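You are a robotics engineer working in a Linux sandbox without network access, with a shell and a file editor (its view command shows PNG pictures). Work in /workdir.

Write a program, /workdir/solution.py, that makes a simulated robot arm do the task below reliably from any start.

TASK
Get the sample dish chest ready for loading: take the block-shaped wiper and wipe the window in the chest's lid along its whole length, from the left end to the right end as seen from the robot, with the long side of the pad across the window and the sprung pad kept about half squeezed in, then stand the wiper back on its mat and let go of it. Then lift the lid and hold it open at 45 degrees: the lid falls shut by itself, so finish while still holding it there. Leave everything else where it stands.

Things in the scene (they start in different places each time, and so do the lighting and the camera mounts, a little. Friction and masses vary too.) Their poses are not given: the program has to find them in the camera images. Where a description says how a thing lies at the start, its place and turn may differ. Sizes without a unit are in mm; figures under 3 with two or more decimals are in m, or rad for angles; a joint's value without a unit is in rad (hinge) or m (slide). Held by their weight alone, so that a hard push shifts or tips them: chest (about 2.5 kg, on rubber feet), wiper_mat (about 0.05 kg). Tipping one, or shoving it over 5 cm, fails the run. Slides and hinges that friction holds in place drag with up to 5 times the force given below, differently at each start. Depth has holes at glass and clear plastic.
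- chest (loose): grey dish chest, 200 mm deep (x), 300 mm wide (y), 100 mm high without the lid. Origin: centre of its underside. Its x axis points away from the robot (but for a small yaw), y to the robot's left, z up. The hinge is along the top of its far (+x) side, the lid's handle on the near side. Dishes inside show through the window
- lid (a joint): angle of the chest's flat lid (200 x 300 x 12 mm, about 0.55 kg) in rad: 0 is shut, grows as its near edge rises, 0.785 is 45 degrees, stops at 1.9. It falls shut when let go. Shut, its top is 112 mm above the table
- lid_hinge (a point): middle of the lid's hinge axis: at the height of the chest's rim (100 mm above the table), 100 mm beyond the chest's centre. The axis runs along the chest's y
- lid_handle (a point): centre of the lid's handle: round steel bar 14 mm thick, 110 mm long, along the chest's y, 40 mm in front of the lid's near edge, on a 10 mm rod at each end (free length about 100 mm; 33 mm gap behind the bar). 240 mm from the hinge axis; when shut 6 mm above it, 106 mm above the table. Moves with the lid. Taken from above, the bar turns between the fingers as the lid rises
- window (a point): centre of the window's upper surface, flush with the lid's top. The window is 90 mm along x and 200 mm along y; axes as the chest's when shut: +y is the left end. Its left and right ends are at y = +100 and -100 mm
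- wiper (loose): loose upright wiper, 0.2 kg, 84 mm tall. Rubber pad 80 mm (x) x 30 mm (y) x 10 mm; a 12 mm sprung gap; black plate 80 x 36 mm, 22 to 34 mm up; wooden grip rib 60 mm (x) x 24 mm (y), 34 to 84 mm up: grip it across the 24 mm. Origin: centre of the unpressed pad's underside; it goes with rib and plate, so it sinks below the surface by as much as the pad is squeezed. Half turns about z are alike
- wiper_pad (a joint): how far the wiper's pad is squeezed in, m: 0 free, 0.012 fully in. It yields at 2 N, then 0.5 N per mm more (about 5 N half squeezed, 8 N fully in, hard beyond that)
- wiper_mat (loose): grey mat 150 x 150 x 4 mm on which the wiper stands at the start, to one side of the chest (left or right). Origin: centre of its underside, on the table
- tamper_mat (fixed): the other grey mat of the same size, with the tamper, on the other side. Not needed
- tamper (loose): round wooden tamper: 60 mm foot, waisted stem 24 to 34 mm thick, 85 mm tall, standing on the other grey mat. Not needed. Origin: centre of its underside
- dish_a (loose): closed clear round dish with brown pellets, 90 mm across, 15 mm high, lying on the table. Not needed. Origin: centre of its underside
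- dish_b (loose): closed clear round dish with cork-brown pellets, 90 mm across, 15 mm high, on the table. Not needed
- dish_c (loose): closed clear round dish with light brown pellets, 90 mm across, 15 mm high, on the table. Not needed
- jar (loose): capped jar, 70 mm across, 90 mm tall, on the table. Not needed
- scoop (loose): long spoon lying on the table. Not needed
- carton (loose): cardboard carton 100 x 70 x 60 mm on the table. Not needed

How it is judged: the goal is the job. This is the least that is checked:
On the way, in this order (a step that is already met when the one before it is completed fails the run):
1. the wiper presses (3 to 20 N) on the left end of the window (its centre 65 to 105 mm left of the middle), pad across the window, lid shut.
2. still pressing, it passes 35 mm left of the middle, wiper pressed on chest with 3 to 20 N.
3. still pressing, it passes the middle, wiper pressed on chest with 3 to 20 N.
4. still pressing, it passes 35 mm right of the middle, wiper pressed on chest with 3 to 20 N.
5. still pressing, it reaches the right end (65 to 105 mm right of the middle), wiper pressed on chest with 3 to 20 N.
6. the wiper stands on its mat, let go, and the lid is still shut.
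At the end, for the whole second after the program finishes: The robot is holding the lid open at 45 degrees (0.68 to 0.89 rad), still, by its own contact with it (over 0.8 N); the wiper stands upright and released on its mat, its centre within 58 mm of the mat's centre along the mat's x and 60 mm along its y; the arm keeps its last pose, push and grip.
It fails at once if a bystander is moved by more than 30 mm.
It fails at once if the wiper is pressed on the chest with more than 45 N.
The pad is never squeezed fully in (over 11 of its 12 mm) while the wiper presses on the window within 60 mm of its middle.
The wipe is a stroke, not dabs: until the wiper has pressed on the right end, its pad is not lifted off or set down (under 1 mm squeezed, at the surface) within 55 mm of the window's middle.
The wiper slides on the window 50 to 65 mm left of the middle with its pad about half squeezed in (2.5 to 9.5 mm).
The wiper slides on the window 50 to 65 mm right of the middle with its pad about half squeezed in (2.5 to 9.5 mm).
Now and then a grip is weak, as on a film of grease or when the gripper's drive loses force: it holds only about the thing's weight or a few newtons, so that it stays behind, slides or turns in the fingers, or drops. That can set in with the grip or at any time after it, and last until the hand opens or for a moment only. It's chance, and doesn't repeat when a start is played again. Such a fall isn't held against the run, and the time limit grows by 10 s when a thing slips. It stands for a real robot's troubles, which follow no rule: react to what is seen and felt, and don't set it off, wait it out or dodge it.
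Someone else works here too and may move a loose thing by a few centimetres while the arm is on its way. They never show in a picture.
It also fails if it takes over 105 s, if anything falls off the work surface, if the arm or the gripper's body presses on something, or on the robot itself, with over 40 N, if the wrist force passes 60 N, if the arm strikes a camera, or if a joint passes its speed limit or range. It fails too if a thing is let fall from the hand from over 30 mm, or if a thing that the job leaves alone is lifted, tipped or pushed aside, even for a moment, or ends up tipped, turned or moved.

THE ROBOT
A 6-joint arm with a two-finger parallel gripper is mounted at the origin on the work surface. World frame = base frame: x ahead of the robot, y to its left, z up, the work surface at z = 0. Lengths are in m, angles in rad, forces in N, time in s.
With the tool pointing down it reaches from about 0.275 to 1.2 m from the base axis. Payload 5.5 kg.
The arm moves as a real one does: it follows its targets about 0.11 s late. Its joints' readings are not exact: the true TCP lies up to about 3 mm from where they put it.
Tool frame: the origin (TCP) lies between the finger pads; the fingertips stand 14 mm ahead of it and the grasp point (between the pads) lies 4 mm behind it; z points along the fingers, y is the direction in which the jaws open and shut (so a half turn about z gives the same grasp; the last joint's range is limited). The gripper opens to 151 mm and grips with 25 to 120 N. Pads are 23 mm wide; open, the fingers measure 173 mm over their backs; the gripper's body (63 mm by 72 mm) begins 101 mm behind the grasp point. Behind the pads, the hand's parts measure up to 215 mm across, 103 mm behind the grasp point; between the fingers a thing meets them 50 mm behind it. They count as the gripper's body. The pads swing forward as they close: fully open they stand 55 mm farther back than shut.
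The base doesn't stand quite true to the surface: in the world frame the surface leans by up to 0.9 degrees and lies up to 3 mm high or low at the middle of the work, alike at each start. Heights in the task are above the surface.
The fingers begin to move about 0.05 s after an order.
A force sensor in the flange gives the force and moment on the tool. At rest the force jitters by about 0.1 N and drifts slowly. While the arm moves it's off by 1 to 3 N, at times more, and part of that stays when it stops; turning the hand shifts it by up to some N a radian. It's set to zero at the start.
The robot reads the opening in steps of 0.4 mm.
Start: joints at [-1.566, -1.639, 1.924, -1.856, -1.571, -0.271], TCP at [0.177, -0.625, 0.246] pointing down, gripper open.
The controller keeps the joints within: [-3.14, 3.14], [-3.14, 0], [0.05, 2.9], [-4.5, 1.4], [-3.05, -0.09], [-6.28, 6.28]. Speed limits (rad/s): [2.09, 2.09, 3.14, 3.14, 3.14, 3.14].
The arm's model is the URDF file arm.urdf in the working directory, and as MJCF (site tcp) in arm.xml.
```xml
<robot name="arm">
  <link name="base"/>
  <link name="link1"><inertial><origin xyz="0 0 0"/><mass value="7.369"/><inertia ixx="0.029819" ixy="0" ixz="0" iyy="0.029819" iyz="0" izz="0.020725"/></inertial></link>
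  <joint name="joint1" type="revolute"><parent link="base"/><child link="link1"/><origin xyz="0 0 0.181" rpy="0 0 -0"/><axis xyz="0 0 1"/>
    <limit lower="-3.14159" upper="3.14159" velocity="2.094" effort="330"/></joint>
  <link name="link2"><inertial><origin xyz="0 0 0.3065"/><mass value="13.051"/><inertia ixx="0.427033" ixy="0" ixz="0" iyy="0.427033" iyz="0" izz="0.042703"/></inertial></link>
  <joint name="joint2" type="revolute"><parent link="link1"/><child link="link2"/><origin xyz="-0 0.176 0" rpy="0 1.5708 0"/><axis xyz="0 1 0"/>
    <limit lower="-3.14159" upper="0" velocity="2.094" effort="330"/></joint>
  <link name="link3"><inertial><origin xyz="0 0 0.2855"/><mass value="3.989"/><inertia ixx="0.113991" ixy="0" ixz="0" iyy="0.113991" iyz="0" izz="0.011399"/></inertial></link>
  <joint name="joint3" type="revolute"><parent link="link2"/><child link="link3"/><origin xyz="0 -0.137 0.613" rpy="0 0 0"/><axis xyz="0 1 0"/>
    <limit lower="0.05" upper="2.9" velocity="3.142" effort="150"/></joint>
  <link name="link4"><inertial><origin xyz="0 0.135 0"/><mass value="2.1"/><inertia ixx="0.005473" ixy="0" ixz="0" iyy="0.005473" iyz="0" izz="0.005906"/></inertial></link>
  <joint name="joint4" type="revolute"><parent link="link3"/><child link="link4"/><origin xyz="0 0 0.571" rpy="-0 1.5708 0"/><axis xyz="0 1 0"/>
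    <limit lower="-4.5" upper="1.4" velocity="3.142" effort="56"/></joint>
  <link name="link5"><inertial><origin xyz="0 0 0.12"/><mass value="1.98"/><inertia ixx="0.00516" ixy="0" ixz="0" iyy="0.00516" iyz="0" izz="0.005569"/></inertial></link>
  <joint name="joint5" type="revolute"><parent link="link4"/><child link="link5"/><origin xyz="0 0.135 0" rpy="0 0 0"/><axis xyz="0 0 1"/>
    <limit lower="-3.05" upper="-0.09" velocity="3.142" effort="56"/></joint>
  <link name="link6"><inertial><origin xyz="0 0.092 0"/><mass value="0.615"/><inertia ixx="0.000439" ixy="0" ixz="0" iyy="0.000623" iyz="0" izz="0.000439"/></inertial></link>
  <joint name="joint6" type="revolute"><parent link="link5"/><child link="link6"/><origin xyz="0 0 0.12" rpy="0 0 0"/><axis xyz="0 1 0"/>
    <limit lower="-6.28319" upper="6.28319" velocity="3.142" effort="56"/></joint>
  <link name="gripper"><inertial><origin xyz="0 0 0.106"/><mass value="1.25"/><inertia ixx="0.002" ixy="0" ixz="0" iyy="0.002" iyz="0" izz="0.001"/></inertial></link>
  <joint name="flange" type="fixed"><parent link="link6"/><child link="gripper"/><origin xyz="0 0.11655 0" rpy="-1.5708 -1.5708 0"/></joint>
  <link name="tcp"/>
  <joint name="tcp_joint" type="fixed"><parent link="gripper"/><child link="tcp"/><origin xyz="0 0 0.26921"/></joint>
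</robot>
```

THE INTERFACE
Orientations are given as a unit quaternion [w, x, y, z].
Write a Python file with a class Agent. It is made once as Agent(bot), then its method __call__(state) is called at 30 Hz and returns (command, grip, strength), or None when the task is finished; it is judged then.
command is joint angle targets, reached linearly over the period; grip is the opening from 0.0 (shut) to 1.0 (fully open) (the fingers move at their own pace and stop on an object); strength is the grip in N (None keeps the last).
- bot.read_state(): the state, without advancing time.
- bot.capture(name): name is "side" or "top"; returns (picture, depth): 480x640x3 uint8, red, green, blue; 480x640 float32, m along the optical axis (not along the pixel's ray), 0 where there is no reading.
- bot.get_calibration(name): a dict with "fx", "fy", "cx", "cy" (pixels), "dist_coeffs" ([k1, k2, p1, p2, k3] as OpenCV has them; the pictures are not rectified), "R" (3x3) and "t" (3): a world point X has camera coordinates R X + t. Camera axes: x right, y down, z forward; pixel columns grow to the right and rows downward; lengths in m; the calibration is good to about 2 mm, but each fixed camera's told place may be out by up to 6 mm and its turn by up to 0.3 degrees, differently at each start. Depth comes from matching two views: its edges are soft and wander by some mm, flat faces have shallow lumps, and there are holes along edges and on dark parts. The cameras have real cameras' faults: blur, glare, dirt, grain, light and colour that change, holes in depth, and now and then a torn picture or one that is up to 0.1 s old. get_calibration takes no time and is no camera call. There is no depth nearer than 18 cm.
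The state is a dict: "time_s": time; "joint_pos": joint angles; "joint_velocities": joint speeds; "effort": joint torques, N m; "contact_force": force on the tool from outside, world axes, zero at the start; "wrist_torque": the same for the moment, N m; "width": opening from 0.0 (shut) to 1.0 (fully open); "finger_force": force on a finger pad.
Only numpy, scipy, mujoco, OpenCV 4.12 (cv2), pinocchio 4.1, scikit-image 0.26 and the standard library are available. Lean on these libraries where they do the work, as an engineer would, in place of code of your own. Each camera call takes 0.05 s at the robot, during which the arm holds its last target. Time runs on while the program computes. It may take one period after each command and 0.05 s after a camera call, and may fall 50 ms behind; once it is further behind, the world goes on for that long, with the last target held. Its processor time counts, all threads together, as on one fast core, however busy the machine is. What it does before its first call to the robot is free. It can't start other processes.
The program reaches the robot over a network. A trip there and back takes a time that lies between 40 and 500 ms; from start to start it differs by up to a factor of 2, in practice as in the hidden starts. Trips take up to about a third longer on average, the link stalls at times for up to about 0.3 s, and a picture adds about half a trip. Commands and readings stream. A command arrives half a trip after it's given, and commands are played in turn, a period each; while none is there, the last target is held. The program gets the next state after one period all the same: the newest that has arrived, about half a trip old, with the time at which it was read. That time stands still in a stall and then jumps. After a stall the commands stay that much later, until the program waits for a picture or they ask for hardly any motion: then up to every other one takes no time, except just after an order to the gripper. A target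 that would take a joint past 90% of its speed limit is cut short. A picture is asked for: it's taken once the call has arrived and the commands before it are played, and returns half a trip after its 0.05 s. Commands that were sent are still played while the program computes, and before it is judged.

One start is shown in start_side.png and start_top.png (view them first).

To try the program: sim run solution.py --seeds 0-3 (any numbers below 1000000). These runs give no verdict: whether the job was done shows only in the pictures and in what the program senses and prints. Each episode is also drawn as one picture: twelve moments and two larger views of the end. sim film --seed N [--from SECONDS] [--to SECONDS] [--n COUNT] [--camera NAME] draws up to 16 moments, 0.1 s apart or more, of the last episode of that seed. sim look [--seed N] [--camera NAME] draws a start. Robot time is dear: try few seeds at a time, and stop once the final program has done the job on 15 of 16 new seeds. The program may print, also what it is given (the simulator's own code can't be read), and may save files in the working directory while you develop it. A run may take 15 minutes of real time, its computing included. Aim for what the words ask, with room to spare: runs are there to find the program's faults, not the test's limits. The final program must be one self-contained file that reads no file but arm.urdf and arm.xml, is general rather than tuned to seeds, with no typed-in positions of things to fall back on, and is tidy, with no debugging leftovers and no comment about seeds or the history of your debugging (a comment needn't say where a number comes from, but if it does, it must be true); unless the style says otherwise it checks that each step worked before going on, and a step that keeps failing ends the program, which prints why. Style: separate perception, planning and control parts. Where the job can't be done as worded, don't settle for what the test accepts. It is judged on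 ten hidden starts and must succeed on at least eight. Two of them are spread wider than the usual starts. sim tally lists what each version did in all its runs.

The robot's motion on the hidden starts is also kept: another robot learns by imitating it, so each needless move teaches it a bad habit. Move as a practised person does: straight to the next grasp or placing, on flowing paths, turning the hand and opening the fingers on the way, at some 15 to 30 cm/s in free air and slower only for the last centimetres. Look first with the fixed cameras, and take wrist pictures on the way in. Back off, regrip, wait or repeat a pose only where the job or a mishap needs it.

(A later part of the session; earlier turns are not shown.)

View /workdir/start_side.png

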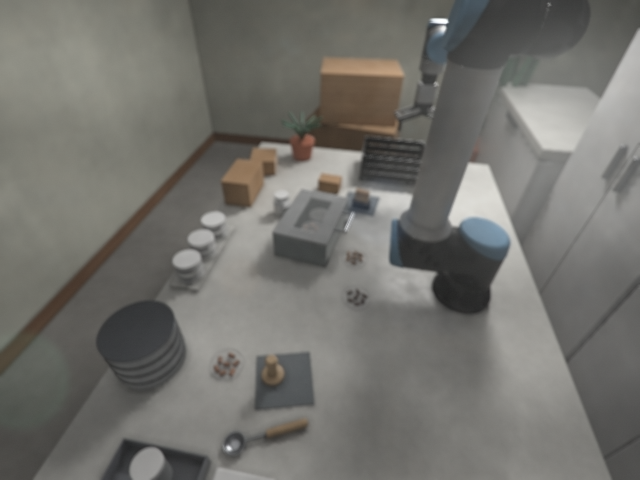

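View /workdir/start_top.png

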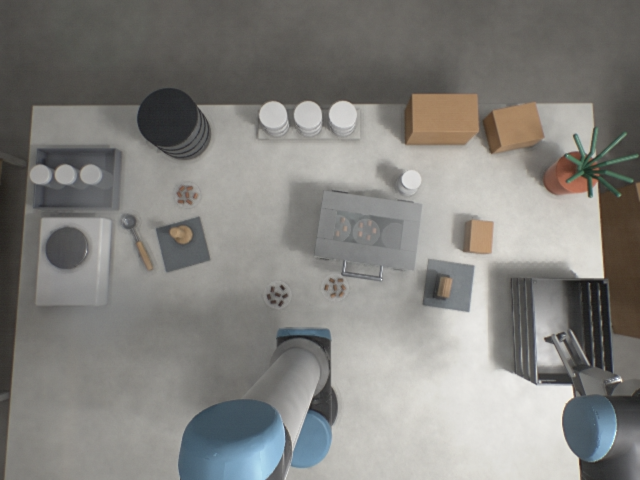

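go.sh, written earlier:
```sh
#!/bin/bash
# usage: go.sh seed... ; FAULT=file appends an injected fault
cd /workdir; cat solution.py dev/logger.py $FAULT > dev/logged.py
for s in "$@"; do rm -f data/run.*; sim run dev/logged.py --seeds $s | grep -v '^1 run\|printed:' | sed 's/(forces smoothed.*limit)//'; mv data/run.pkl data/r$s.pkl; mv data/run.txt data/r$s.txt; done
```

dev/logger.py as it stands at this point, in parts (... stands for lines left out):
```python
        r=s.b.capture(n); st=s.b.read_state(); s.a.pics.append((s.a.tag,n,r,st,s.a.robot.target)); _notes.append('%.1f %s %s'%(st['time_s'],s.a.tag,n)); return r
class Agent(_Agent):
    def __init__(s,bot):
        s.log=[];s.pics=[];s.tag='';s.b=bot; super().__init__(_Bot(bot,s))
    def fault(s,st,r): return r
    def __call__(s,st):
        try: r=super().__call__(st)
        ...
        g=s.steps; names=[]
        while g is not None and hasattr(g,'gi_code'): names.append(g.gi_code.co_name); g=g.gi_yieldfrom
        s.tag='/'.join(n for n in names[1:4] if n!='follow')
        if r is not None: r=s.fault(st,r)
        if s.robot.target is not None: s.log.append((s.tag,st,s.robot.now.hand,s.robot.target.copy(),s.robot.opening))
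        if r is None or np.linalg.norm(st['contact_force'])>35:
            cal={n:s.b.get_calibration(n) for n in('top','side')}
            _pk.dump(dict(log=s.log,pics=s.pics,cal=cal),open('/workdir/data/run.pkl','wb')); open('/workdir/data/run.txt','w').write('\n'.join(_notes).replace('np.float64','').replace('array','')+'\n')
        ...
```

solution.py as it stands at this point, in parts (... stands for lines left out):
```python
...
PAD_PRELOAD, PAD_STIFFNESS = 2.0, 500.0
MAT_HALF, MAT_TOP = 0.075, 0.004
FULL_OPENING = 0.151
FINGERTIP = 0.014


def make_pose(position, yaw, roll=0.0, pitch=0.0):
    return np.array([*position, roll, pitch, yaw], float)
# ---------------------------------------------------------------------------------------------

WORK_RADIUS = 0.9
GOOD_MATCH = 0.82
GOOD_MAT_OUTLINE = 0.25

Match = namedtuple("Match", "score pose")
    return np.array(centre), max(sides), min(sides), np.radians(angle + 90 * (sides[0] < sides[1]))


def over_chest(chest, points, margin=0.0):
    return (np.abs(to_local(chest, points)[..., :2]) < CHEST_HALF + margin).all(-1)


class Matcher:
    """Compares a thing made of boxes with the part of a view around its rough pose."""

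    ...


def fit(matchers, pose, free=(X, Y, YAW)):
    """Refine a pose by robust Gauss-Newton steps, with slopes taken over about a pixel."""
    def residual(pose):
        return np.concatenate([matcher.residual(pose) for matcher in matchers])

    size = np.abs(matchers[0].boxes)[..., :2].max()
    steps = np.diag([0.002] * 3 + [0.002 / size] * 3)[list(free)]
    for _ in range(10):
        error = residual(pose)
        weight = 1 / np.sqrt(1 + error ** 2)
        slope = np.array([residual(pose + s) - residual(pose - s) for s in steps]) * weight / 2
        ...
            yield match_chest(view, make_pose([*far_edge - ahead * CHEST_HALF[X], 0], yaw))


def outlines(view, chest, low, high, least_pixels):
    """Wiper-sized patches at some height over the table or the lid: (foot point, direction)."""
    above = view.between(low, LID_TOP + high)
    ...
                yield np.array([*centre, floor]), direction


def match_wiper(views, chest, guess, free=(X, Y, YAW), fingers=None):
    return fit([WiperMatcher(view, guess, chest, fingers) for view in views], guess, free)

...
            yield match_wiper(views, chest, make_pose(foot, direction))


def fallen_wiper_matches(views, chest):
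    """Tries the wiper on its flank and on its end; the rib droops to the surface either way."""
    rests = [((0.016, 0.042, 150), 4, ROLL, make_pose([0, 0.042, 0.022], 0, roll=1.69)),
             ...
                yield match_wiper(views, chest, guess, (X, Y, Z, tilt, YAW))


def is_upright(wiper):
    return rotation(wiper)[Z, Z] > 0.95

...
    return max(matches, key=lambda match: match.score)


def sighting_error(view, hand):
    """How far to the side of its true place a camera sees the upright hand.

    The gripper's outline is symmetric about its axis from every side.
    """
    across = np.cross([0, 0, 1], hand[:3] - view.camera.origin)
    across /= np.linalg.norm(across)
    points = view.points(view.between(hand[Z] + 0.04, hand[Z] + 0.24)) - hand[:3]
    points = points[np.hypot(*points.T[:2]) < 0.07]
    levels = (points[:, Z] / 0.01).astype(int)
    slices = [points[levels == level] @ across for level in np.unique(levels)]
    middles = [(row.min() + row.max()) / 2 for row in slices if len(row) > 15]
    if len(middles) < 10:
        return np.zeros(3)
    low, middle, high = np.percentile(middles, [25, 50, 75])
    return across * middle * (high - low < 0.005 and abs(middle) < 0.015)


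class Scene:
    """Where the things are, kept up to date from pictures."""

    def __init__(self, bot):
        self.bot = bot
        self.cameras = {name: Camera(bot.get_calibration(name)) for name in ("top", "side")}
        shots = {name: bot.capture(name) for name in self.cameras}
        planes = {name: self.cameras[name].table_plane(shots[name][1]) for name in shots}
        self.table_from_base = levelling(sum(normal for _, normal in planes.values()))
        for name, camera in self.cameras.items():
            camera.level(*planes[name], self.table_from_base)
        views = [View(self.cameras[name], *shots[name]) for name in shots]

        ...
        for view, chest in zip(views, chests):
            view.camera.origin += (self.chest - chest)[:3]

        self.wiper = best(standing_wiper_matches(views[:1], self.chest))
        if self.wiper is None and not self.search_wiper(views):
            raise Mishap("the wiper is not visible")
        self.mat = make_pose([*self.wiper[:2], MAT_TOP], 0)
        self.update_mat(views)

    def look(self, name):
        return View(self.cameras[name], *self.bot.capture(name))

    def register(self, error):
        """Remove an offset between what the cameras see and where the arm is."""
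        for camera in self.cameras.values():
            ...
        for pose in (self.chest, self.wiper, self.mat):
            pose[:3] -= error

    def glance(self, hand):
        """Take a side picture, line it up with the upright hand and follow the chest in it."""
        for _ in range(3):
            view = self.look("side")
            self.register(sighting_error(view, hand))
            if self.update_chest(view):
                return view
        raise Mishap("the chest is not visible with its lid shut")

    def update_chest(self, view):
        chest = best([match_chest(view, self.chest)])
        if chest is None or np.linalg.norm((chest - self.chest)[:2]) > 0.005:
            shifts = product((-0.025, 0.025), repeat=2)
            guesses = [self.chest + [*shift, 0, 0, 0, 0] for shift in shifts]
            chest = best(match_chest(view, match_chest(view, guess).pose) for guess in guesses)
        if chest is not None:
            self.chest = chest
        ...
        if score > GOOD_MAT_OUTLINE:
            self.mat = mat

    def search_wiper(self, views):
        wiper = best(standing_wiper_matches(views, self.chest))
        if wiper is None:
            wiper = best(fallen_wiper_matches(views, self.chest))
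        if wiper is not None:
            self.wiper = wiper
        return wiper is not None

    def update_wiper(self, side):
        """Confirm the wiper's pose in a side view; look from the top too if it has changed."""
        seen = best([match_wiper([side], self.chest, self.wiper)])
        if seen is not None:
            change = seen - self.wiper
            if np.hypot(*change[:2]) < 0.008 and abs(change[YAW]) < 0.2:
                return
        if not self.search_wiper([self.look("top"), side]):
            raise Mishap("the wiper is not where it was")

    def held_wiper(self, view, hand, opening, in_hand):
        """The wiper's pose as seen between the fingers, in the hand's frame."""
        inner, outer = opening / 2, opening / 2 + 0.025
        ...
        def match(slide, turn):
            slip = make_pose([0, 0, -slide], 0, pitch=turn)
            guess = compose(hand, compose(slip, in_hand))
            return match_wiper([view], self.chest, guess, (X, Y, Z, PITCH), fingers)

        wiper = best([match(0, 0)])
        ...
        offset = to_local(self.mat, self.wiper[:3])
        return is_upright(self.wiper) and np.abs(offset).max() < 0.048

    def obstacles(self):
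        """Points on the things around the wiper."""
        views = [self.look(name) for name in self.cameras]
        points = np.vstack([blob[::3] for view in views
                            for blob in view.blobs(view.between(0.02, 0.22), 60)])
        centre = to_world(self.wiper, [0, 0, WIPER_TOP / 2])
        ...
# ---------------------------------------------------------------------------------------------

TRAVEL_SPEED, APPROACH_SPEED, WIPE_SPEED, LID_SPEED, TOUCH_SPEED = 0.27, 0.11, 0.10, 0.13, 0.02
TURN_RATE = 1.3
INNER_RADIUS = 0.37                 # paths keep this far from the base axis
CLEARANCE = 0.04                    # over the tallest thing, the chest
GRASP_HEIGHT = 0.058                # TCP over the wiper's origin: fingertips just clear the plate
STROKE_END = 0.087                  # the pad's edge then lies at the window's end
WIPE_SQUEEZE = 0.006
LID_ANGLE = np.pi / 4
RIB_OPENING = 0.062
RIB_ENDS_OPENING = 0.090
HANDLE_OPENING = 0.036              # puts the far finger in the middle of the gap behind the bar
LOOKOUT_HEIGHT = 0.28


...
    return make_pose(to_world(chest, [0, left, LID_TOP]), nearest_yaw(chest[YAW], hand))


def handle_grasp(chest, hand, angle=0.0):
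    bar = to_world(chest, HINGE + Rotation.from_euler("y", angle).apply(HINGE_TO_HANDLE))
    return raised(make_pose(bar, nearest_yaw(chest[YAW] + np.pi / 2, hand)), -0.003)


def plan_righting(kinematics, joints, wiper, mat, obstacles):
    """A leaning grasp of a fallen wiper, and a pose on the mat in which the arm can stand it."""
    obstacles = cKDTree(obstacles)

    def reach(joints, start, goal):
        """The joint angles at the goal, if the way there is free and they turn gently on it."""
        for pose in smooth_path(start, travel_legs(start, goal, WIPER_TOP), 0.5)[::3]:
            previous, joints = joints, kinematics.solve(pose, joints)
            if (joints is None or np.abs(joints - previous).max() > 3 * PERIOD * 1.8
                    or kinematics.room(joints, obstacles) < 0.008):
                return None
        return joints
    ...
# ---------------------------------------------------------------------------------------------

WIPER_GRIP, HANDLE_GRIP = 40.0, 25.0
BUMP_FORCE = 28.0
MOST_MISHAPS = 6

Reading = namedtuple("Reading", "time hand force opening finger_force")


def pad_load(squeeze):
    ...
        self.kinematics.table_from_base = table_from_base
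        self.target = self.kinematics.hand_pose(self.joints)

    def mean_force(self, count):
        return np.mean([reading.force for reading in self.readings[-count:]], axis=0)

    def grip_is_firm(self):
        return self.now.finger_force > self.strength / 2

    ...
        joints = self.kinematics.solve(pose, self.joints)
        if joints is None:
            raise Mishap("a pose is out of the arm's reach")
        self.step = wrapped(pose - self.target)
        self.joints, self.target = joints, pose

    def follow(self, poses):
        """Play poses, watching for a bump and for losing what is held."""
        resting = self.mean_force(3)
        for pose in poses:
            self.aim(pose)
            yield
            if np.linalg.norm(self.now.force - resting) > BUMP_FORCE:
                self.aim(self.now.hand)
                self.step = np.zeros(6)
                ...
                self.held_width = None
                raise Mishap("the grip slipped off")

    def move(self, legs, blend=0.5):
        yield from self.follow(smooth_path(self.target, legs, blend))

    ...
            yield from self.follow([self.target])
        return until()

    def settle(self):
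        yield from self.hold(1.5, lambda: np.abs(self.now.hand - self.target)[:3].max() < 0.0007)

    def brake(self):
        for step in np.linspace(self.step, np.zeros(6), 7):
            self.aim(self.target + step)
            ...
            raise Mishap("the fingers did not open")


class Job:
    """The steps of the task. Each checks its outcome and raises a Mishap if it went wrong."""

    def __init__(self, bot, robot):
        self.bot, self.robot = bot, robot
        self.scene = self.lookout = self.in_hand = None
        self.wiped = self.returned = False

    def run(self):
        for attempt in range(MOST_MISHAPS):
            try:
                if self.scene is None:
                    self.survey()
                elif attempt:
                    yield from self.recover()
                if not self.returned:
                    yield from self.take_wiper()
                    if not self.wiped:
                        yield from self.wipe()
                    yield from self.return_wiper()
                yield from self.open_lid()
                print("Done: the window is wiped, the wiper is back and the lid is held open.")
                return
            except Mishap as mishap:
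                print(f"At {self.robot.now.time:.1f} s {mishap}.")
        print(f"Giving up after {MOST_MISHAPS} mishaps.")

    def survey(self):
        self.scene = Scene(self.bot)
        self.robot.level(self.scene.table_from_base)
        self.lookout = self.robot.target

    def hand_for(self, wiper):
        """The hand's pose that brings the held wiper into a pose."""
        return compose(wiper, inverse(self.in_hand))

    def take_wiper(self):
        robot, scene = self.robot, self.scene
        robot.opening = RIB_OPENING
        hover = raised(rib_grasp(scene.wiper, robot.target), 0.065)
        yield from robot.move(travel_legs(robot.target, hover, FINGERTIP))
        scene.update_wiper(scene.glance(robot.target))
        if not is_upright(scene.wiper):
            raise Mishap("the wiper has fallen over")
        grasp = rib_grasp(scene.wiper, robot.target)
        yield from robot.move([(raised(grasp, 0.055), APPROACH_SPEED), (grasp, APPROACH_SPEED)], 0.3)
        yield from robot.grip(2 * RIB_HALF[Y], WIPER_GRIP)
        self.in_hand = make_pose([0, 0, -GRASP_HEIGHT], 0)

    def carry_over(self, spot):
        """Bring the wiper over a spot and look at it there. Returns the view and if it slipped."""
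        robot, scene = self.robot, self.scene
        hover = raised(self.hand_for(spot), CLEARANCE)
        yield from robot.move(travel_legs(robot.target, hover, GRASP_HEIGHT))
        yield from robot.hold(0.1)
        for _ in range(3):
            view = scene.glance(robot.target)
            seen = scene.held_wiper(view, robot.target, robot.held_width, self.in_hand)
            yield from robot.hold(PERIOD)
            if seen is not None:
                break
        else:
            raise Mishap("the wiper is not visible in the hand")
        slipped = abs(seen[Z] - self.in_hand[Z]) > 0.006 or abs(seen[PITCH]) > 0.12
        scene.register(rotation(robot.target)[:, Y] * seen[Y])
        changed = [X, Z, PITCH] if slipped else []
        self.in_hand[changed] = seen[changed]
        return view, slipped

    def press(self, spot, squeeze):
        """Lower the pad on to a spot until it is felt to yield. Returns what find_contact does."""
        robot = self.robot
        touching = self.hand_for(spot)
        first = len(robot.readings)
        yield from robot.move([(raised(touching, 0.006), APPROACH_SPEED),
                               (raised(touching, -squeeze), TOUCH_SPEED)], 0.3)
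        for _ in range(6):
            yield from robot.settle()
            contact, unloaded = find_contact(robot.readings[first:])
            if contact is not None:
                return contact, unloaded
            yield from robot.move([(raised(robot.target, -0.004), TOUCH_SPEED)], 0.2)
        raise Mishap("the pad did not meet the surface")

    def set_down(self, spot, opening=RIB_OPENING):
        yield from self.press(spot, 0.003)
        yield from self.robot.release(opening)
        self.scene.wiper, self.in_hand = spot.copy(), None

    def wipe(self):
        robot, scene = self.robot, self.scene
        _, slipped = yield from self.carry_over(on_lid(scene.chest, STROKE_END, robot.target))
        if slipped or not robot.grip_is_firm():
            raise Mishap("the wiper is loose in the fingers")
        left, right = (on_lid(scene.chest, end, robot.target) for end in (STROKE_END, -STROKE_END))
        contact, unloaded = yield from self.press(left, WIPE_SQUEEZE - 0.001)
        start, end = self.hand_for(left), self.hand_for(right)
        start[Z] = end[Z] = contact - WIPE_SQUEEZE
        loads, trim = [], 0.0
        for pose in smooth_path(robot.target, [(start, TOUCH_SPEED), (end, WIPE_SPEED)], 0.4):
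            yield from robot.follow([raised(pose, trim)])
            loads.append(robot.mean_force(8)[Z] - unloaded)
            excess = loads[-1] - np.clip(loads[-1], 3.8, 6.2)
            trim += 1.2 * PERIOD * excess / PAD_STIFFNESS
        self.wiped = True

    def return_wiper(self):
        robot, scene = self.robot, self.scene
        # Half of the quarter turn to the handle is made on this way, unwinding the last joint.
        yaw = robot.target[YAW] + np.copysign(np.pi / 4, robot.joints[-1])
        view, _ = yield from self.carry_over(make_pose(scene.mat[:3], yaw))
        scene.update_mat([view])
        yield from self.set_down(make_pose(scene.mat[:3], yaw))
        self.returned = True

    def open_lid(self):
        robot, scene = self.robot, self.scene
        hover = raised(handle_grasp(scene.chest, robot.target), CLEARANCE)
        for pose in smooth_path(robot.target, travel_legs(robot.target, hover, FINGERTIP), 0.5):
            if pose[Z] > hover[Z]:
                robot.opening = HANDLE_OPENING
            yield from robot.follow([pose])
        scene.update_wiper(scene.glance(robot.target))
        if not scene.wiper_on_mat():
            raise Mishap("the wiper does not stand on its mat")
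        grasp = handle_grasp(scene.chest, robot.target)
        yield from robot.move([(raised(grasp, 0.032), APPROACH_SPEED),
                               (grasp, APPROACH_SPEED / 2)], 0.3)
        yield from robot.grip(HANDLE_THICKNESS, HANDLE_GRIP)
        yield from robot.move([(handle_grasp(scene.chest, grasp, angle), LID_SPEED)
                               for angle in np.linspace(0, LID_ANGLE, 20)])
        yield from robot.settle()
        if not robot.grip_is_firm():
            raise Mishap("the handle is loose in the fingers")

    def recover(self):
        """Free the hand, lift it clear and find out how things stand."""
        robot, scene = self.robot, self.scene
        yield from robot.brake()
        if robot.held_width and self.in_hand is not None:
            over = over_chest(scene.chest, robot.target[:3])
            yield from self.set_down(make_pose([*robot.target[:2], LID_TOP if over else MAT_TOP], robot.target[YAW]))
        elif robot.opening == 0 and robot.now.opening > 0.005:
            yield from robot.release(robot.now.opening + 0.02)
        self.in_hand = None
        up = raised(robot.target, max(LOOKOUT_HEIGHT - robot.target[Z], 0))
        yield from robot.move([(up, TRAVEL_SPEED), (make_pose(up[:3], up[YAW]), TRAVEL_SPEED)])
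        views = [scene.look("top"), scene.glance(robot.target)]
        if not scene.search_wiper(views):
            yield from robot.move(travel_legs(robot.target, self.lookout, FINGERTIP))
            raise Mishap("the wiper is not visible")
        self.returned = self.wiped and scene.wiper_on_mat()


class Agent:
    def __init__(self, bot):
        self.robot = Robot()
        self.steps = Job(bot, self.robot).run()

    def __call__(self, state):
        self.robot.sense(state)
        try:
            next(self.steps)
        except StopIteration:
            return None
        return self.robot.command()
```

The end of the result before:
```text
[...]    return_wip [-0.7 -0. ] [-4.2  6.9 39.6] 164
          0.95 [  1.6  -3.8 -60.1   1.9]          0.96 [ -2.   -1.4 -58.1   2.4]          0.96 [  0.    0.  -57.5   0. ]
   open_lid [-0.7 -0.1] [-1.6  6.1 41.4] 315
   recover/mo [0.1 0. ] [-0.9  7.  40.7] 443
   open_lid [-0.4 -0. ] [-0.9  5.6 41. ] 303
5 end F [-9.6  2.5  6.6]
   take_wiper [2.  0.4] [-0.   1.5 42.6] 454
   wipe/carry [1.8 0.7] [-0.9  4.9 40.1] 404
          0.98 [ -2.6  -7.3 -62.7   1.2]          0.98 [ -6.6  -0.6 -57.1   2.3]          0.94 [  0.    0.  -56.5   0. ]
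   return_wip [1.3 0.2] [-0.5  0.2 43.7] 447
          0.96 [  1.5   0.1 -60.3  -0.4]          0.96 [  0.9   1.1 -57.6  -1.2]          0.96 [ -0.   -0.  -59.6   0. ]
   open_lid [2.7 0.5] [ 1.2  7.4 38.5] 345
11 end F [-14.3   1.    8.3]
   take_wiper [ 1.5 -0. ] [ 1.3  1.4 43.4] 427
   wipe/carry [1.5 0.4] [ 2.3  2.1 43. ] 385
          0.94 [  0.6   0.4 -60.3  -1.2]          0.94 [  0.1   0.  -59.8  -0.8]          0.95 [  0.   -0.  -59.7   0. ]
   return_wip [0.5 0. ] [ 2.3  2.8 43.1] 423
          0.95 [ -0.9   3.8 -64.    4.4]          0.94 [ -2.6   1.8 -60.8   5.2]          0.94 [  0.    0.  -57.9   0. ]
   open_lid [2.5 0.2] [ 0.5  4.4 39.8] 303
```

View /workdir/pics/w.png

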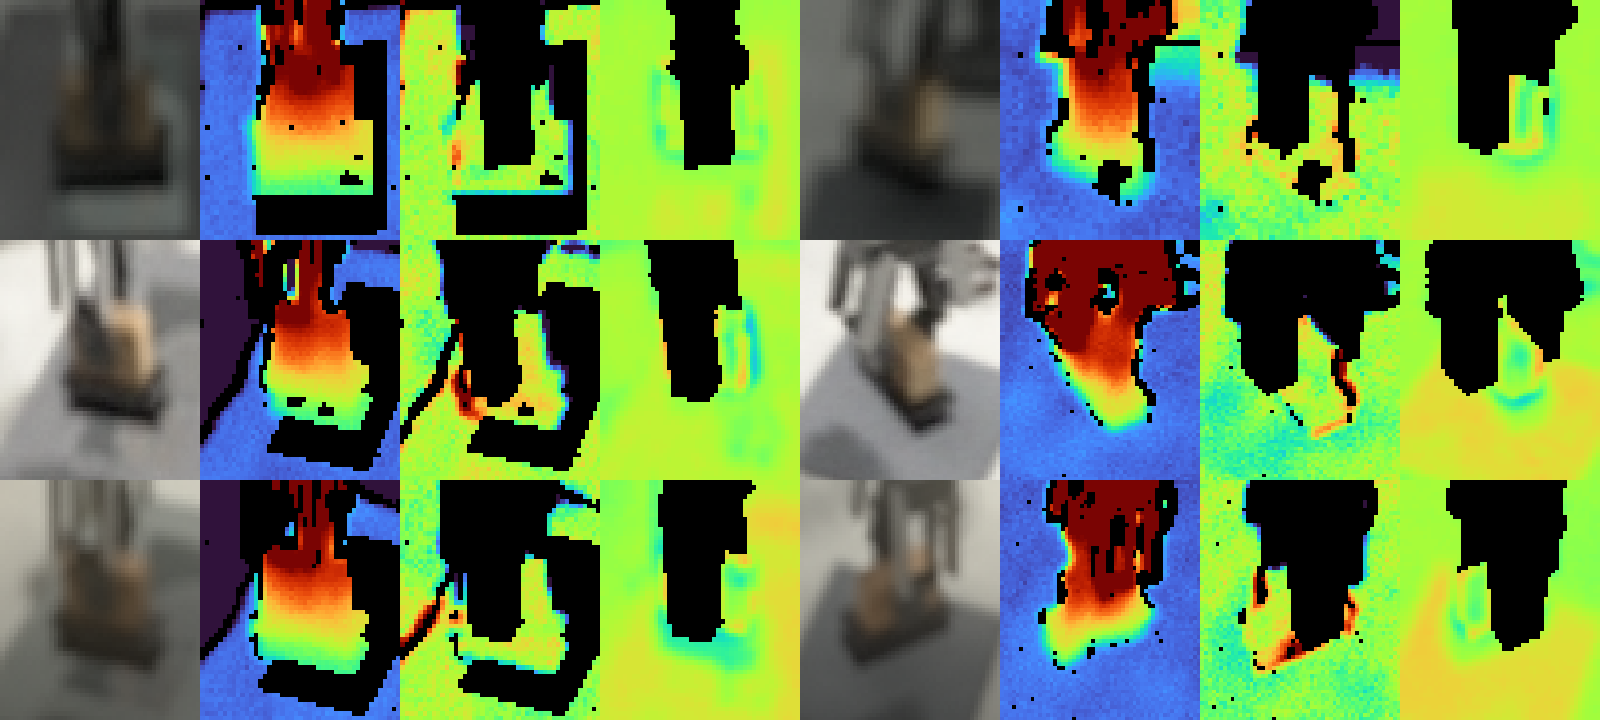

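```bash
cd /workdir; cat > dev/edit1.py <<'E'
s=open('solution.py').read()
def rep(a,b):
    global s
    assert s.count(a)==1,(s.count(a),a); s=s.replace(a,b)
def span(a,b,new):
    global s
    i=s.index(a); j=s.index(b,i); s=s[:i]+new+s[j:]
rep("FINGERTIP = 0.014\n","FINGERTIP = 0.014\nWRIST_RADIUS, WRIST_ABOVE_TCP = 0.044, 0.30\n")
rep('''    """Refine a pose by robust Gauss-Newton steps, with slopes taken over about a pixel."""
''','''    """Refine a pose by robust Gauss-Newton steps, with slopes taken over about a pixel.

    Among the free coordinates, X and Y are along and across the thing's heading.
    """
''')
rep('''[list(free)]
''','''[list(free)]
    steps[:, :3] = Rotation.from_euler("z", pose[YAW]).apply(steps[:, :3])
''')
span("def outlines(","def match_wiper(",'''def outlines(view, chest, low, high, least_pixels, ignored=()):
    """Wiper-sized patches at some height over the table or the lid: (foot point, direction)."""
    above = view.between(low, LID_TOP + high)
    on_lid = np.zeros_like(above)
    on_lid[above] = over_chest(chest, view.points(above))
    for floor, side in ((MAT_TOP, ~on_lid), (LID_TOP, on_lid)):
        for points in view.blobs(view.between(floor + low, floor + high) & side, least_pixels):
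            centre, length, _, direction = footprint(points)
            if (0.025 < length < 0.13 and np.hypot(*centre) < WORK_RADIUS
                    and all(np.hypot(*(centre - place[:2])) > 0.03 for place in ignored)):
                yield np.array([*centre, floor]), direction


''')
span("def over_chest(","class Matcher:",'''def over_chest(chest, points):
    return (np.abs(to_local(chest, points)[..., :2]) < CHEST_HALF + 0.012).all(-1)


''')
span("def fallen_wiper_matches(","def is_upright(",'''def fallen_wiper_matches(views, chest, ignored):
    """Tries the wiper on its flank and on its end; the rib droops to the surface either way."""
    rests = [((0.014, 0.042, 150), 4, ROLL, make_pose([0, 0.042, 0.020], 0, roll=1.69)),
             ((0.052, 0.090, 60), 2, PITCH, make_pose([-0.042, 0, 0.044], 0, pitch=1.72))]
    for view, (band, turns, tilt, lying) in product(views, rests):
        for (foot, direction), turn in product(outlines(view, chest, *band, ignored), range(turns)):
            heading = make_pose(foot, direction + turn * 2 * np.pi / turns)
            guess = make_pose(to_world(heading, lying[:3]), heading[YAW], *lying[ROLL:YAW])
            if WiperMatcher(view, guess, chest).evidence(guess)[0] > 0.55:
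                yield match_wiper(views, chest, guess, (X, Y, Z, tilt, YAW))


''')
span("def sighting_error(","class Scene:",'''def sighting_error(view, hand):
    """How far from its true place, horizontally, a camera sees the upright hand.

    Across the line of sight this follows from the gripper's outline, which is symmetric about its
    axis from every side; along it, from the round wrist. An unclear view gives no error.
    """
    def around(low, high):
        points = view.points(view.between(hand[Z] + low, hand[Z] + high)) - hand[:3]
        return points[np.hypot(*points.T[:2]) < 0.07] @ axes.T

    def consensus(errors):
        if len(errors) < 10:
            return 0.0
        low, middle, high = np.percentile(errors, [25, 50, 75])
        return middle if high - low < 0.005 and abs(middle) < 0.012 else 0.0

    towards = view.camera.origin - hand[:3]
    axes = Rotation.from_euler("z", -np.arctan2(towards[Y], towards[X])).as_matrix()
    gripper = around(0.04, 0.24)
    levels = (gripper[:, Z] / 0.01).astype(int)
    rows = [gripper[levels == level, Y] for level in np.unique(levels)]
    across = consensus([(row.min() + row.max()) / 2 for row in rows if len(row) > 15])
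    wrist = around(WRIST_ABOVE_TCP - 0.015, WRIST_ABOVE_TCP + 0.02) - [0, across, 0]
    front = wrist[np.abs(wrist[:, Y]) < WRIST_RADIUS / 2]
    along = consensus(front[:, X] - np.sqrt(WRIST_RADIUS ** 2 - front[:, Y] ** 2))
    return np.array([along, across, 0]) @ axes


''')
span("        self.wiper = best(standing_wiper_matches(views[:1]","        self.mat = make_pose([*self.wiper",'''        self.wiper = best(standing_wiper_matches(views[:1], self.chest))
        if self.wiper is None:
            self.wiper = best(standing_wiper_matches(views[1:], self.chest))
        if self.wiper is None:
            raise Mishap("the wiper is not visible")
        self.bystanders = [foot for foot, _ in outlines(views[0], self.chest, 0.014, 0.1, 60,
                                                        ignored=[self.wiper])]
''')
span("    def register(self","    def update_chest(",'''    def glance(self, hand):
        """Take a side picture, line the scene up with the hand in it and follow the chest."""
        for _ in range(3):
            view = self.look("side")
            if np.abs(hand[ROLL:YAW]).max() < 0.002:
                error = sighting_error(view, hand)
                for camera in self.cameras.values():
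                    camera.origin -= error
                for pose in (self.chest, self.wiper, self.mat):
                    pose[:3] -= error
            if self.update_chest(view):
                return view
        raise Mishap("the chest is not visible with its lid shut")

''')
span("    def search_wiper(","    def held_wiper(",'''    def search_wiper(self, views):
        matches = list(standing_wiper_matches(views, self.chest))
        if all(match.score < SURE_MATCH for match in matches):
            matches += fallen_wiper_matches(views, self.chest, self.bystanders)
        wiper = best(matches)
        if wiper is not None:
            self.wiper = wiper
        return wiper is not None

    def update_wiper(self, side):
        """Confirm the wiper's pose in a side view; look from the top too if it has changed."""
        seen = best([match_wiper([side], self.chest, self.wiper)])
        if seen is not None:
            change = seen - self.wiper
            if np.hypot(*change[:2]) < 0.009 and abs(change[YAW]) < 0.2:
                return True
        return self.search_wiper([self.look("top"), side])

''')
rep("GOOD_MATCH = 0.82\n","GOOD_MATCH, SURE_MATCH = 0.82, 0.92\n")
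rep("GOOD_MAT_OUTLINE = 0.25","GOOD_MAT_OUTLINE = 0.35")
rep("guess, (X, Y, Z, PITCH), fingers)","guess, (X, Z, PITCH), fingers)")
rep('''    def obstacles(self):
        """Points on the things around the wiper."""
        views = [self.look(name) for name in self.cameras]
''','''    def obstacles(self, views):
        """Points on the things around the wiper."""
''')
rep("LOOKOUT_HEIGHT = 0.28","LOOKOUT_HEIGHT = 0.25")
rep("WIPE_SQUEEZE = 0.006\n","REGRIP_PLACE = 0.120                # on the lid's frame, left of the window\nWIPE_SQUEEZE = 0.006\n")
span("def handle_grasp(","def plan_righting(",'''def handle_grasp(chest, hand, angle=0.0):
    """The hand on the handle at a lid angle. As the bar turns it rolls towards the fingertips."""
    bar = to_world(chest, HINGE + Rotation.from_euler("y", angle).apply(HINGE_TO_HANDLE))
    rolled = 0.8 * angle * HANDLE_THICKNESS / 2
    return raised(make_pose(bar, nearest_yaw(chest[YAW] + np.pi / 2, hand)), rolled - 0.006)


def lid_legs(chest, hand, goal_angle):
    """Legs that swing the held lid from where it is to an angle."""
    offset = to_local(chest, hand[:3]) - HINGE
    angles = np.linspace(max(np.arctan2(offset[Z], -offset[X]), 0), goal_angle, 20)
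    return [(handle_grasp(chest, hand, angle), LID_SPEED) for angle in angles[1:]]


''')
rep('''        self.step = wrapped(pose - self.target)''','''        self.step = wrapped(pose - self.target)''')
span("    def mean_force(","    def grip_is_firm(",'''    def force(self, count=3):
        """The median of the latest force readings."""
        return np.median([reading.force for reading in self.readings[-count:]], axis=0)

''')
rep("resting = self.mean_force(3)","resting = self.force()")
rep("np.linalg.norm(self.now.force - resting)","np.linalg.norm(self.force() - resting)")
rep("def move(self, legs, blend=0.5)","def move(self, legs, blend=TRAVEL_BLEND)")
rep("TURN_RATE = 1.3\n","TURN_RATE = 1.3\nTRAVEL_BLEND, FINE_BLEND = 0.6, 0.3     # time over which a change of velocity is spread\n")
rep("travel_legs(start, goal, WIPER_TOP), 0.5)","travel_legs(start, goal, WIPER_TOP), TRAVEL_BLEND)")
rep("BUMP_FORCE = 28.0\n","BUMP_FORCE = 28.0\nSTEADY_LOAD = (4.1, 6.0)            # outside this, the stroke's height is trimmed\nGOOD_LOAD = (2.8, 8.0)              # outside this, the stroke is done again\nSLIP_SLIDE, SLIP_TURN = 0.007, 0.12\n")
span("class Job:","class Agent:",'''class Job:
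    """The steps of the task. Each checks its outcome and raises a Mishap if it went wrong."""

    def __init__(self, bot, robot):
        self.bot, self.robot = bot, robot
        self.scene = self.home = None
        self.in_hand = None             # the held wiper's pose in the hand's frame
        self.wiped = self.returned = self.hand_hid_wiper = False

    def run(self):
        for _ in range(MOST_MISHAPS):
            try:
                if self.scene is None:
                    self.survey()
                else:
                    yield from self.recover()
                if not self.returned:
                    if self.in_hand is None:
                        yield from self.take_wiper()
                    if not self.wiped:
                        yield from self.wipe()
                    yield from self.return_wiper()
                yield from self.open_lid()
                print("Done: the window is wiped, the wiper is back and the lid is held open.")
                return
            except Mishap as mishap:
                print(f"At {self.robot.now.time:.1f} s {mishap}.")
        print(f"Giving up after {MOST_MISHAPS} mishaps.")

    def survey(self):
        self.scene = Scene(self.bot)
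        self.robot.level(self.scene.table_from_base)
        self.home = self.robot.target

    def hand_for(self, wiper):
        """The hand's pose that brings the held wiper into a pose."""
        return compose(wiper, inverse(self.in_hand))

    def check_scene(self):
        """Look again just before a grasp, as someone may have moved the wiper or the chest.

        A wiper that is missing again after recovery has found it is merely hidden by the hand.
        """
        seen = self.scene.update_wiper(self.scene.glance(self.robot.target))
        hid_before, self.hand_hid_wiper = self.hand_hid_wiper, not seen
        if not seen and not hid_before:
            raise Mishap("the wiper is not where it was")

    def take_wiper(self):
        robot, scene = self.robot, self.scene
        robot.opening = RIB_OPENING
        hover = raised(rib_grasp(scene.wiper, robot.target), 0.06)
        yield from robot.move(travel_legs(robot.target, hover, FINGERTIP))
        self.check_scene()
        if not is_upright(scene.wiper):
            raise Mishap("the wiper has fallen over")
        grasp = rib_grasp(scene.wiper, robot.target)
        yield from robot.move([(raised(grasp, 0.055), APPROACH_SPEED), (grasp, APPROACH_SPEED)],
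                              FINE_BLEND)
        yield from robot.grip(2 * RIB_HALF[Y], WIPER_GRIP)
        self.in_hand = make_pose([0, 0, -GRASP_HEIGHT], 0)

    def carry_over(self, spot):
        """Bring the wiper over a spot and see how it sits in the hand.

        Returns the view, and whether the wiper has slipped (None if it cannot be made out).
        """
        robot, scene = self.robot, self.scene
        hover = raised(self.hand_for(spot), CLEARANCE)
        yield from robot.move(travel_legs(robot.target, hover, GRASP_HEIGHT))
        for _ in range(2):
            view = scene.glance(robot.target)
            yield from robot.hold(PERIOD)
            seen = scene.held_wiper(view, robot.target, robot.held_width, self.in_hand)
            if seen is not None:
                change = np.abs(seen - self.in_hand)
                slipped = change[Z] > SLIP_SLIDE or change[PITCH] > SLIP_TURN
                if slipped:
                    self.in_hand = seen
                elif change[X] > SLIP_SLIDE:
                    self.in_hand[X] = seen[X]
                return view, slipped
        return view, None

    def press(self, spot, blind=False):
        """Lower the pad on to a spot until it is felt to yield. Returns what find_contact does."""
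        robot = self.robot
        touching = self.hand_for(spot)
        near = raised(touching, CLEARANCE if blind else 0.008)
        first = len(robot.readings)
        yield from robot.move([(near, APPROACH_SPEED), (raised(near, -0.011), TOUCH_SPEED)],
                              FINE_BLEND)
        while robot.target[Z] > touching[Z] - 0.025:
            yield from robot.settle()
            contact, unloaded = find_contact(robot.readings[first:])
            if contact is not None:
                return contact, unloaded
            yield from robot.move([(raised(robot.target, -0.005), TOUCH_SPEED)], FINE_BLEND)
        raise Mishap("the pad did not meet the surface")

    def let_go(self, spot, opening=RIB_OPENING):
        self.scene.wiper, self.in_hand = spot.copy(), None
        yield from self.robot.release(opening)

    def wipe(self):
        robot, scene = self.robot, self.scene
        _, slipped = yield from self.carry_over(on_lid(scene.chest, STROKE_END, robot.target))
        loose = slipped or not robot.grip_is_firm()
        left = on_lid(scene.chest, REGRIP_PLACE if loose else STROKE_END, robot.target)
        contact, unloaded = yield from self.press(left, blind=slipped is None)
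        if loose or abs(contact - self.hand_for(left)[Z]) > SLIP_SLIDE:
            yield from self.let_go(left)
            raise Mishap("the wiper came loose in the fingers")

        right = on_lid(scene.chest, -STROKE_END, robot.target)
        self.wiped, sunk = yield from self.stroke(left, right, contact - WIPE_SQUEEZE, unloaded)
        if not self.wiped or sunk > 0.004 or not robot.grip_is_firm():
            yield from self.let_go(right)
            raise Mishap("the wiper came loose in the fingers" if self.wiped
                         else "the pad was not pressed evenly along the stroke")

    def stroke(self, left, right, height, unloaded):
        """Slide the pressed pad along. Returns whether the load held and how far the hand sank."""
        robot = self.robot
        start, end = self.hand_for(left), self.hand_for(right)
        start[Z] = end[Z] = height
        trim, loads = 0.0, []

        def trimmed(poses):
            nonlocal trim
            for pose in poses:
                yield raised(pose, trim)
                if np.linalg.norm((robot.now.hand - start)[:2]) > 0.003:
                    loads.append(robot.force(8)[Z] - unloaded)
                    excess = loads[-1] - np.clip(loads[-1], *STEADY_LOAD)
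                    trim += 1.5 * PERIOD * excess / PAD_STIFFNESS

        legs = [(start, TOUCH_SPEED), (end, WIPE_SPEED)]
        yield from robot.follow(trimmed(smooth_path(robot.target, legs, FINE_BLEND)))
        yield from robot.settle(0.012)
        loads.append(robot.force(8)[Z] - unloaded)
        return GOOD_LOAD[0] < min(loads) and max(loads) < GOOD_LOAD[1], -trim

    def return_wiper(self):
        robot, scene = self.robot, self.scene
        # Half of the quarter turn to the handle is made on this way, unwinding the last joint.
        yaw = robot.target[YAW] + np.copysign(0.26 * np.pi, robot.joints[-1])
        view, slipped = yield from self.carry_over(make_pose(scene.mat[:3], yaw))
        scene.update_mat([view])
        spot = make_pose(scene.mat[:3], yaw)
        yield from self.press(spot, blind=slipped is None)
        yield from self.let_go(spot)
        self.returned = True

    def open_lid(self):
        robot, scene = self.robot, self.scene
        hover = raised(handle_grasp(scene.chest, robot.target), CLEARANCE)

        def narrowing(poses):
            for pose in poses:
                if pose[Z] > hover[Z]:
                    robot.opening = HANDLE_OPENING
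                yield pose

        legs = travel_legs(robot.target, hover, FINGERTIP)
        yield from robot.follow(narrowing(smooth_path(robot.target, legs, TRAVEL_BLEND)))
        self.check_scene()
        if not scene.wiper_on_mat():
            raise Mishap("the wiper does not stand on its mat")
        grasp = handle_grasp(scene.chest, robot.target)
        yield from robot.move([(raised(grasp, 0.036), APPROACH_SPEED),
                               (grasp, 0.6 * APPROACH_SPEED)], FINE_BLEND)
        yield from robot.grip(HANDLE_THICKNESS, HANDLE_GRIP)
        yield from robot.move(lid_legs(scene.chest, robot.target, LID_ANGLE))
        yield from robot.settle()
        if not robot.grip_is_firm():
            raise Mishap("the handle is loose in the fingers")

    def stand_wiper_up(self, views):
        robot, scene = self.robot, self.scene
        grasp, spot = plan_righting(robot.kinematics, robot.joints, scene.wiper, scene.mat,
                                    scene.obstacles(views))
        on_flank = abs(rotation(scene.wiper)[Z, Y]) > 0.7
        robot.opening = opening = RIB_ENDS_OPENING if on_flank else RIB_OPENING
        yield from robot.move(travel_legs(robot.target, raised(grasp, 0.03), WIPER_TOP)
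                              + [(grasp, 0.5 * APPROACH_SPEED)])
        yield from robot.grip(2 * RIB_HALF[X if on_flank else Y], WIPER_GRIP)
        self.in_hand = compose(inverse(grasp), scene.wiper)
        hover = raised(self.hand_for(spot), CLEARANCE)
        try:
            yield from robot.move(travel_legs(robot.target, hover, WIPER_TOP))
            yield from self.press(spot, blind=True)
            yield from self.let_go(spot, opening)
        finally:
            self.in_hand = None         # this grasp is of no use for wiping

    def rise(self):
        robot = self.robot
        up = raised(robot.target, max(LOOKOUT_HEIGHT - robot.target[Z], 0))
        yield from robot.move([(up, TRAVEL_SPEED), (make_pose(up[:3], up[YAW]), TRAVEL_SPEED)])

    def find_wiper(self):
        """Look with both cameras, from here or else with the arm out of the way."""
        robot, scene = self.robot, self.scene
        for withdraw in (False, True):
            if withdraw:
                yield from robot.move(travel_legs(robot.target, self.home, WIPER_TOP))
            views = [scene.look("top"), scene.look("side")]
            scene.update_chest(views[1])
            if scene.search_wiper(views):
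                scene.update_mat(views)
                return views
        raise Mishap("the wiper is not visible")

    def recover(self):
        """Free the hand, lift it clear and get the wiper standing, unless it is still held."""
        robot, scene = self.robot, self.scene
        yield from robot.brake()
        if robot.held_width and self.in_hand is not None:
            yield from self.rise()
            return
        self.in_hand = None
        if robot.held_width == HANDLE_THICKNESS:
            yield from robot.move(lid_legs(scene.chest, robot.target, 0.0))
        if robot.opening == 0 and robot.now.opening > HANDLE_THICKNESS / 2:
            yield from robot.release(robot.now.opening + 0.022)
        yield from self.rise()
        views = yield from self.find_wiper()
        if not is_upright(scene.wiper):
            yield from self.stand_wiper_up(views)
            yield from self.rise()
            yield from self.find_wiper()
        self.returned = self.wiped and scene.wiper_on_mat()


''')
span("    def settle(self):","    def brake(",'''    def settle(self, tolerance=0.0007):
        """Wait until the readings, which come late, show the hand at its target."""
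        yield from self.hold(1.5, lambda: np.abs(self.now.hand - self.target)[:3].max() < tolerance)

''')
open('solution.py','w').write(s)

s=open('dev/logger.py').read()
rep("        if r is None or np.lin","""        if r is None:
            try: s.audit(st)
            except Exception: print(_tb.format_exc())
        if r is None or np.lin""")
rep("    def fault(s,st,r)","""    def audit(s,st):
        sc=s.job.scene; s.tag='audit'; V=[sc.look('top'),sc.look('side')]
        L=to_local(sc.chest,np.vstack([v.points(v.between(.1,.3)) for v in V]))-HINGE; r=np.hypot(L[:,0],L[:,2]); k=(r>.08)&(r<.19)&(abs(L[:,1])<.14)&(abs(L[:,1])>.06)&(L[:,0]<0)
        ang=np.median(np.arctan2(L[k,2],-L[k,0])-np.arcsin(.012/r[k]))
        ok=sc.search_wiper(V); sc.update_mat(V)
        S=[(to_local(s.wc,h[:3]),t['contact_force'][2]) for tag,t,h,_,_ in s.log if h[2]<.169 and h[2]>.14]
        S=np.array([[*p,f] for p,f in S if abs(p[0])<.03 and abs(p[1])<.11]); m=abs(S[:,1])<.07
        print('AUDIT lid %.3f'%ang,'wiper',ok,is_upright(sc.wiper),to_local(sc.mat,sc.wiper[:3])[:2]*1e3,'stroke y',S[[0,-1],1]*1e3,'z',np.percentile(S[m,2],[0,100])*1e3,'Fz',np.percentile(S[m,3],[10,50,90]),'endF',st['contact_force'],'pics',len(s.pics)-2)
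    def fault(s,st,r)""")
rep("super().__init__(_Bot(bot,s))","super().__init__(_Bot(bot,s)); s.job=s.steps.gi_frame.f_locals['self']")
rep("        if r is not None: r=s.fault","        if 'stroke' in s.tag: s.wc=s.job.scene.chest.copy()\n        if r is not None: r=s.fault")
open('dev/logger.py','w').write(s)
E
python dev/edit1.py; dev/go.sh 2 3 4 6
```

```text
seed 2: ran (26.21 s, 0.72 s of it while the program computed)
  peaks : {'wrist_N': 22.66, 'joint_speed': 0.44}; upsets: ['chest was moved 19 mm at 9.5 s']
    Done: the window is wiped, the wiper is back and the lid is held open.
    AUDIT lid 0.783 wiper True True [ 2.8 -0.1] stroke y [ 87.  -86.9] z [164.9 164.9] Fz [2.3 3.1 3.8] endF [-8.4  1.6  3.5] pics 6
seed 2 drawn, picture: /workdir/pics/film_21_2.png
seed 3: ran (30.7 s, 1.82 s of it while the program computed)
  peaks : {'wrist_N': 20.1, 'joint_speed': 0.44}; upsets: ['chest was moved 25 mm at 6.6 s']
    At 18.8 s the wiper is not where it was.
    Done: the window is wiped, the wiper is back and the lid is held open.
    AUDIT lid 0.790 wiper True True [1.8 5.5] stroke y [ 87.  -86.8] z [167.3 167.5] Fz [1.2 1.9 2.5] endF [-10.9  -4.6   5.8] pics 11
seed 3 drawn, picture: /workdir/pics/film_22_3.png
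seed 4: ran (27.47 s, 1.24 s of it while the program computed)
  peaks : {'wrist_N': 13.35, 'joint_speed': 0.38}
    Done: the window is wiped, the wiper is back and the lid is held open.
    AUDIT lid 0.772 wiper True True [-2.2  6. ] stroke y [ 87.  -86.8] z [165.9 165.9] Fz [2.2 2.8 3.4] endF [-9.3  2.6  5.3] pics 7
seed 4 drawn, picture: /workdir/pics/film_23_4.png
seed 6: ran (29.31 s, 0.59 s of it while the program computed)
  peaks : {'wrist_N': 11.73, 'joint_speed': 0.37}
    Done: the window is wiped, the wiper is back and the lid is held open.
    Traceback (most recent call last):
      File "/workdir/dev/logged.py", line 1112, in __call__
        try: s.audit(st)
             ~~~~~~~^^^^
      File "/workdir/dev/logged.py", line 1100, in audit
        print('AUDIT lid %.3f'%ang,'wiper',ok,is_upright(sc.wiper),to_local(sc.mat,sc.wiper[:3])[:2]*1e3,'stroke y',S[[0,-1],1]*1e3,'z',np.percentile(S[m,2],[0,100])*1e3,'Fz',np.percentile(S[m,3],[10,50,90]),'endF',st['contact_force'],'pics',len(s.pics)-2)
                                                                                                                                        ~~~~~~~~~~~~~^^^^^^^^^^^^^^^^
    IndexError: index -1 is out of bounds for axis 0 with size 0
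seed 6 drawn, picture: /workdir/pics/film_24_6.png
```

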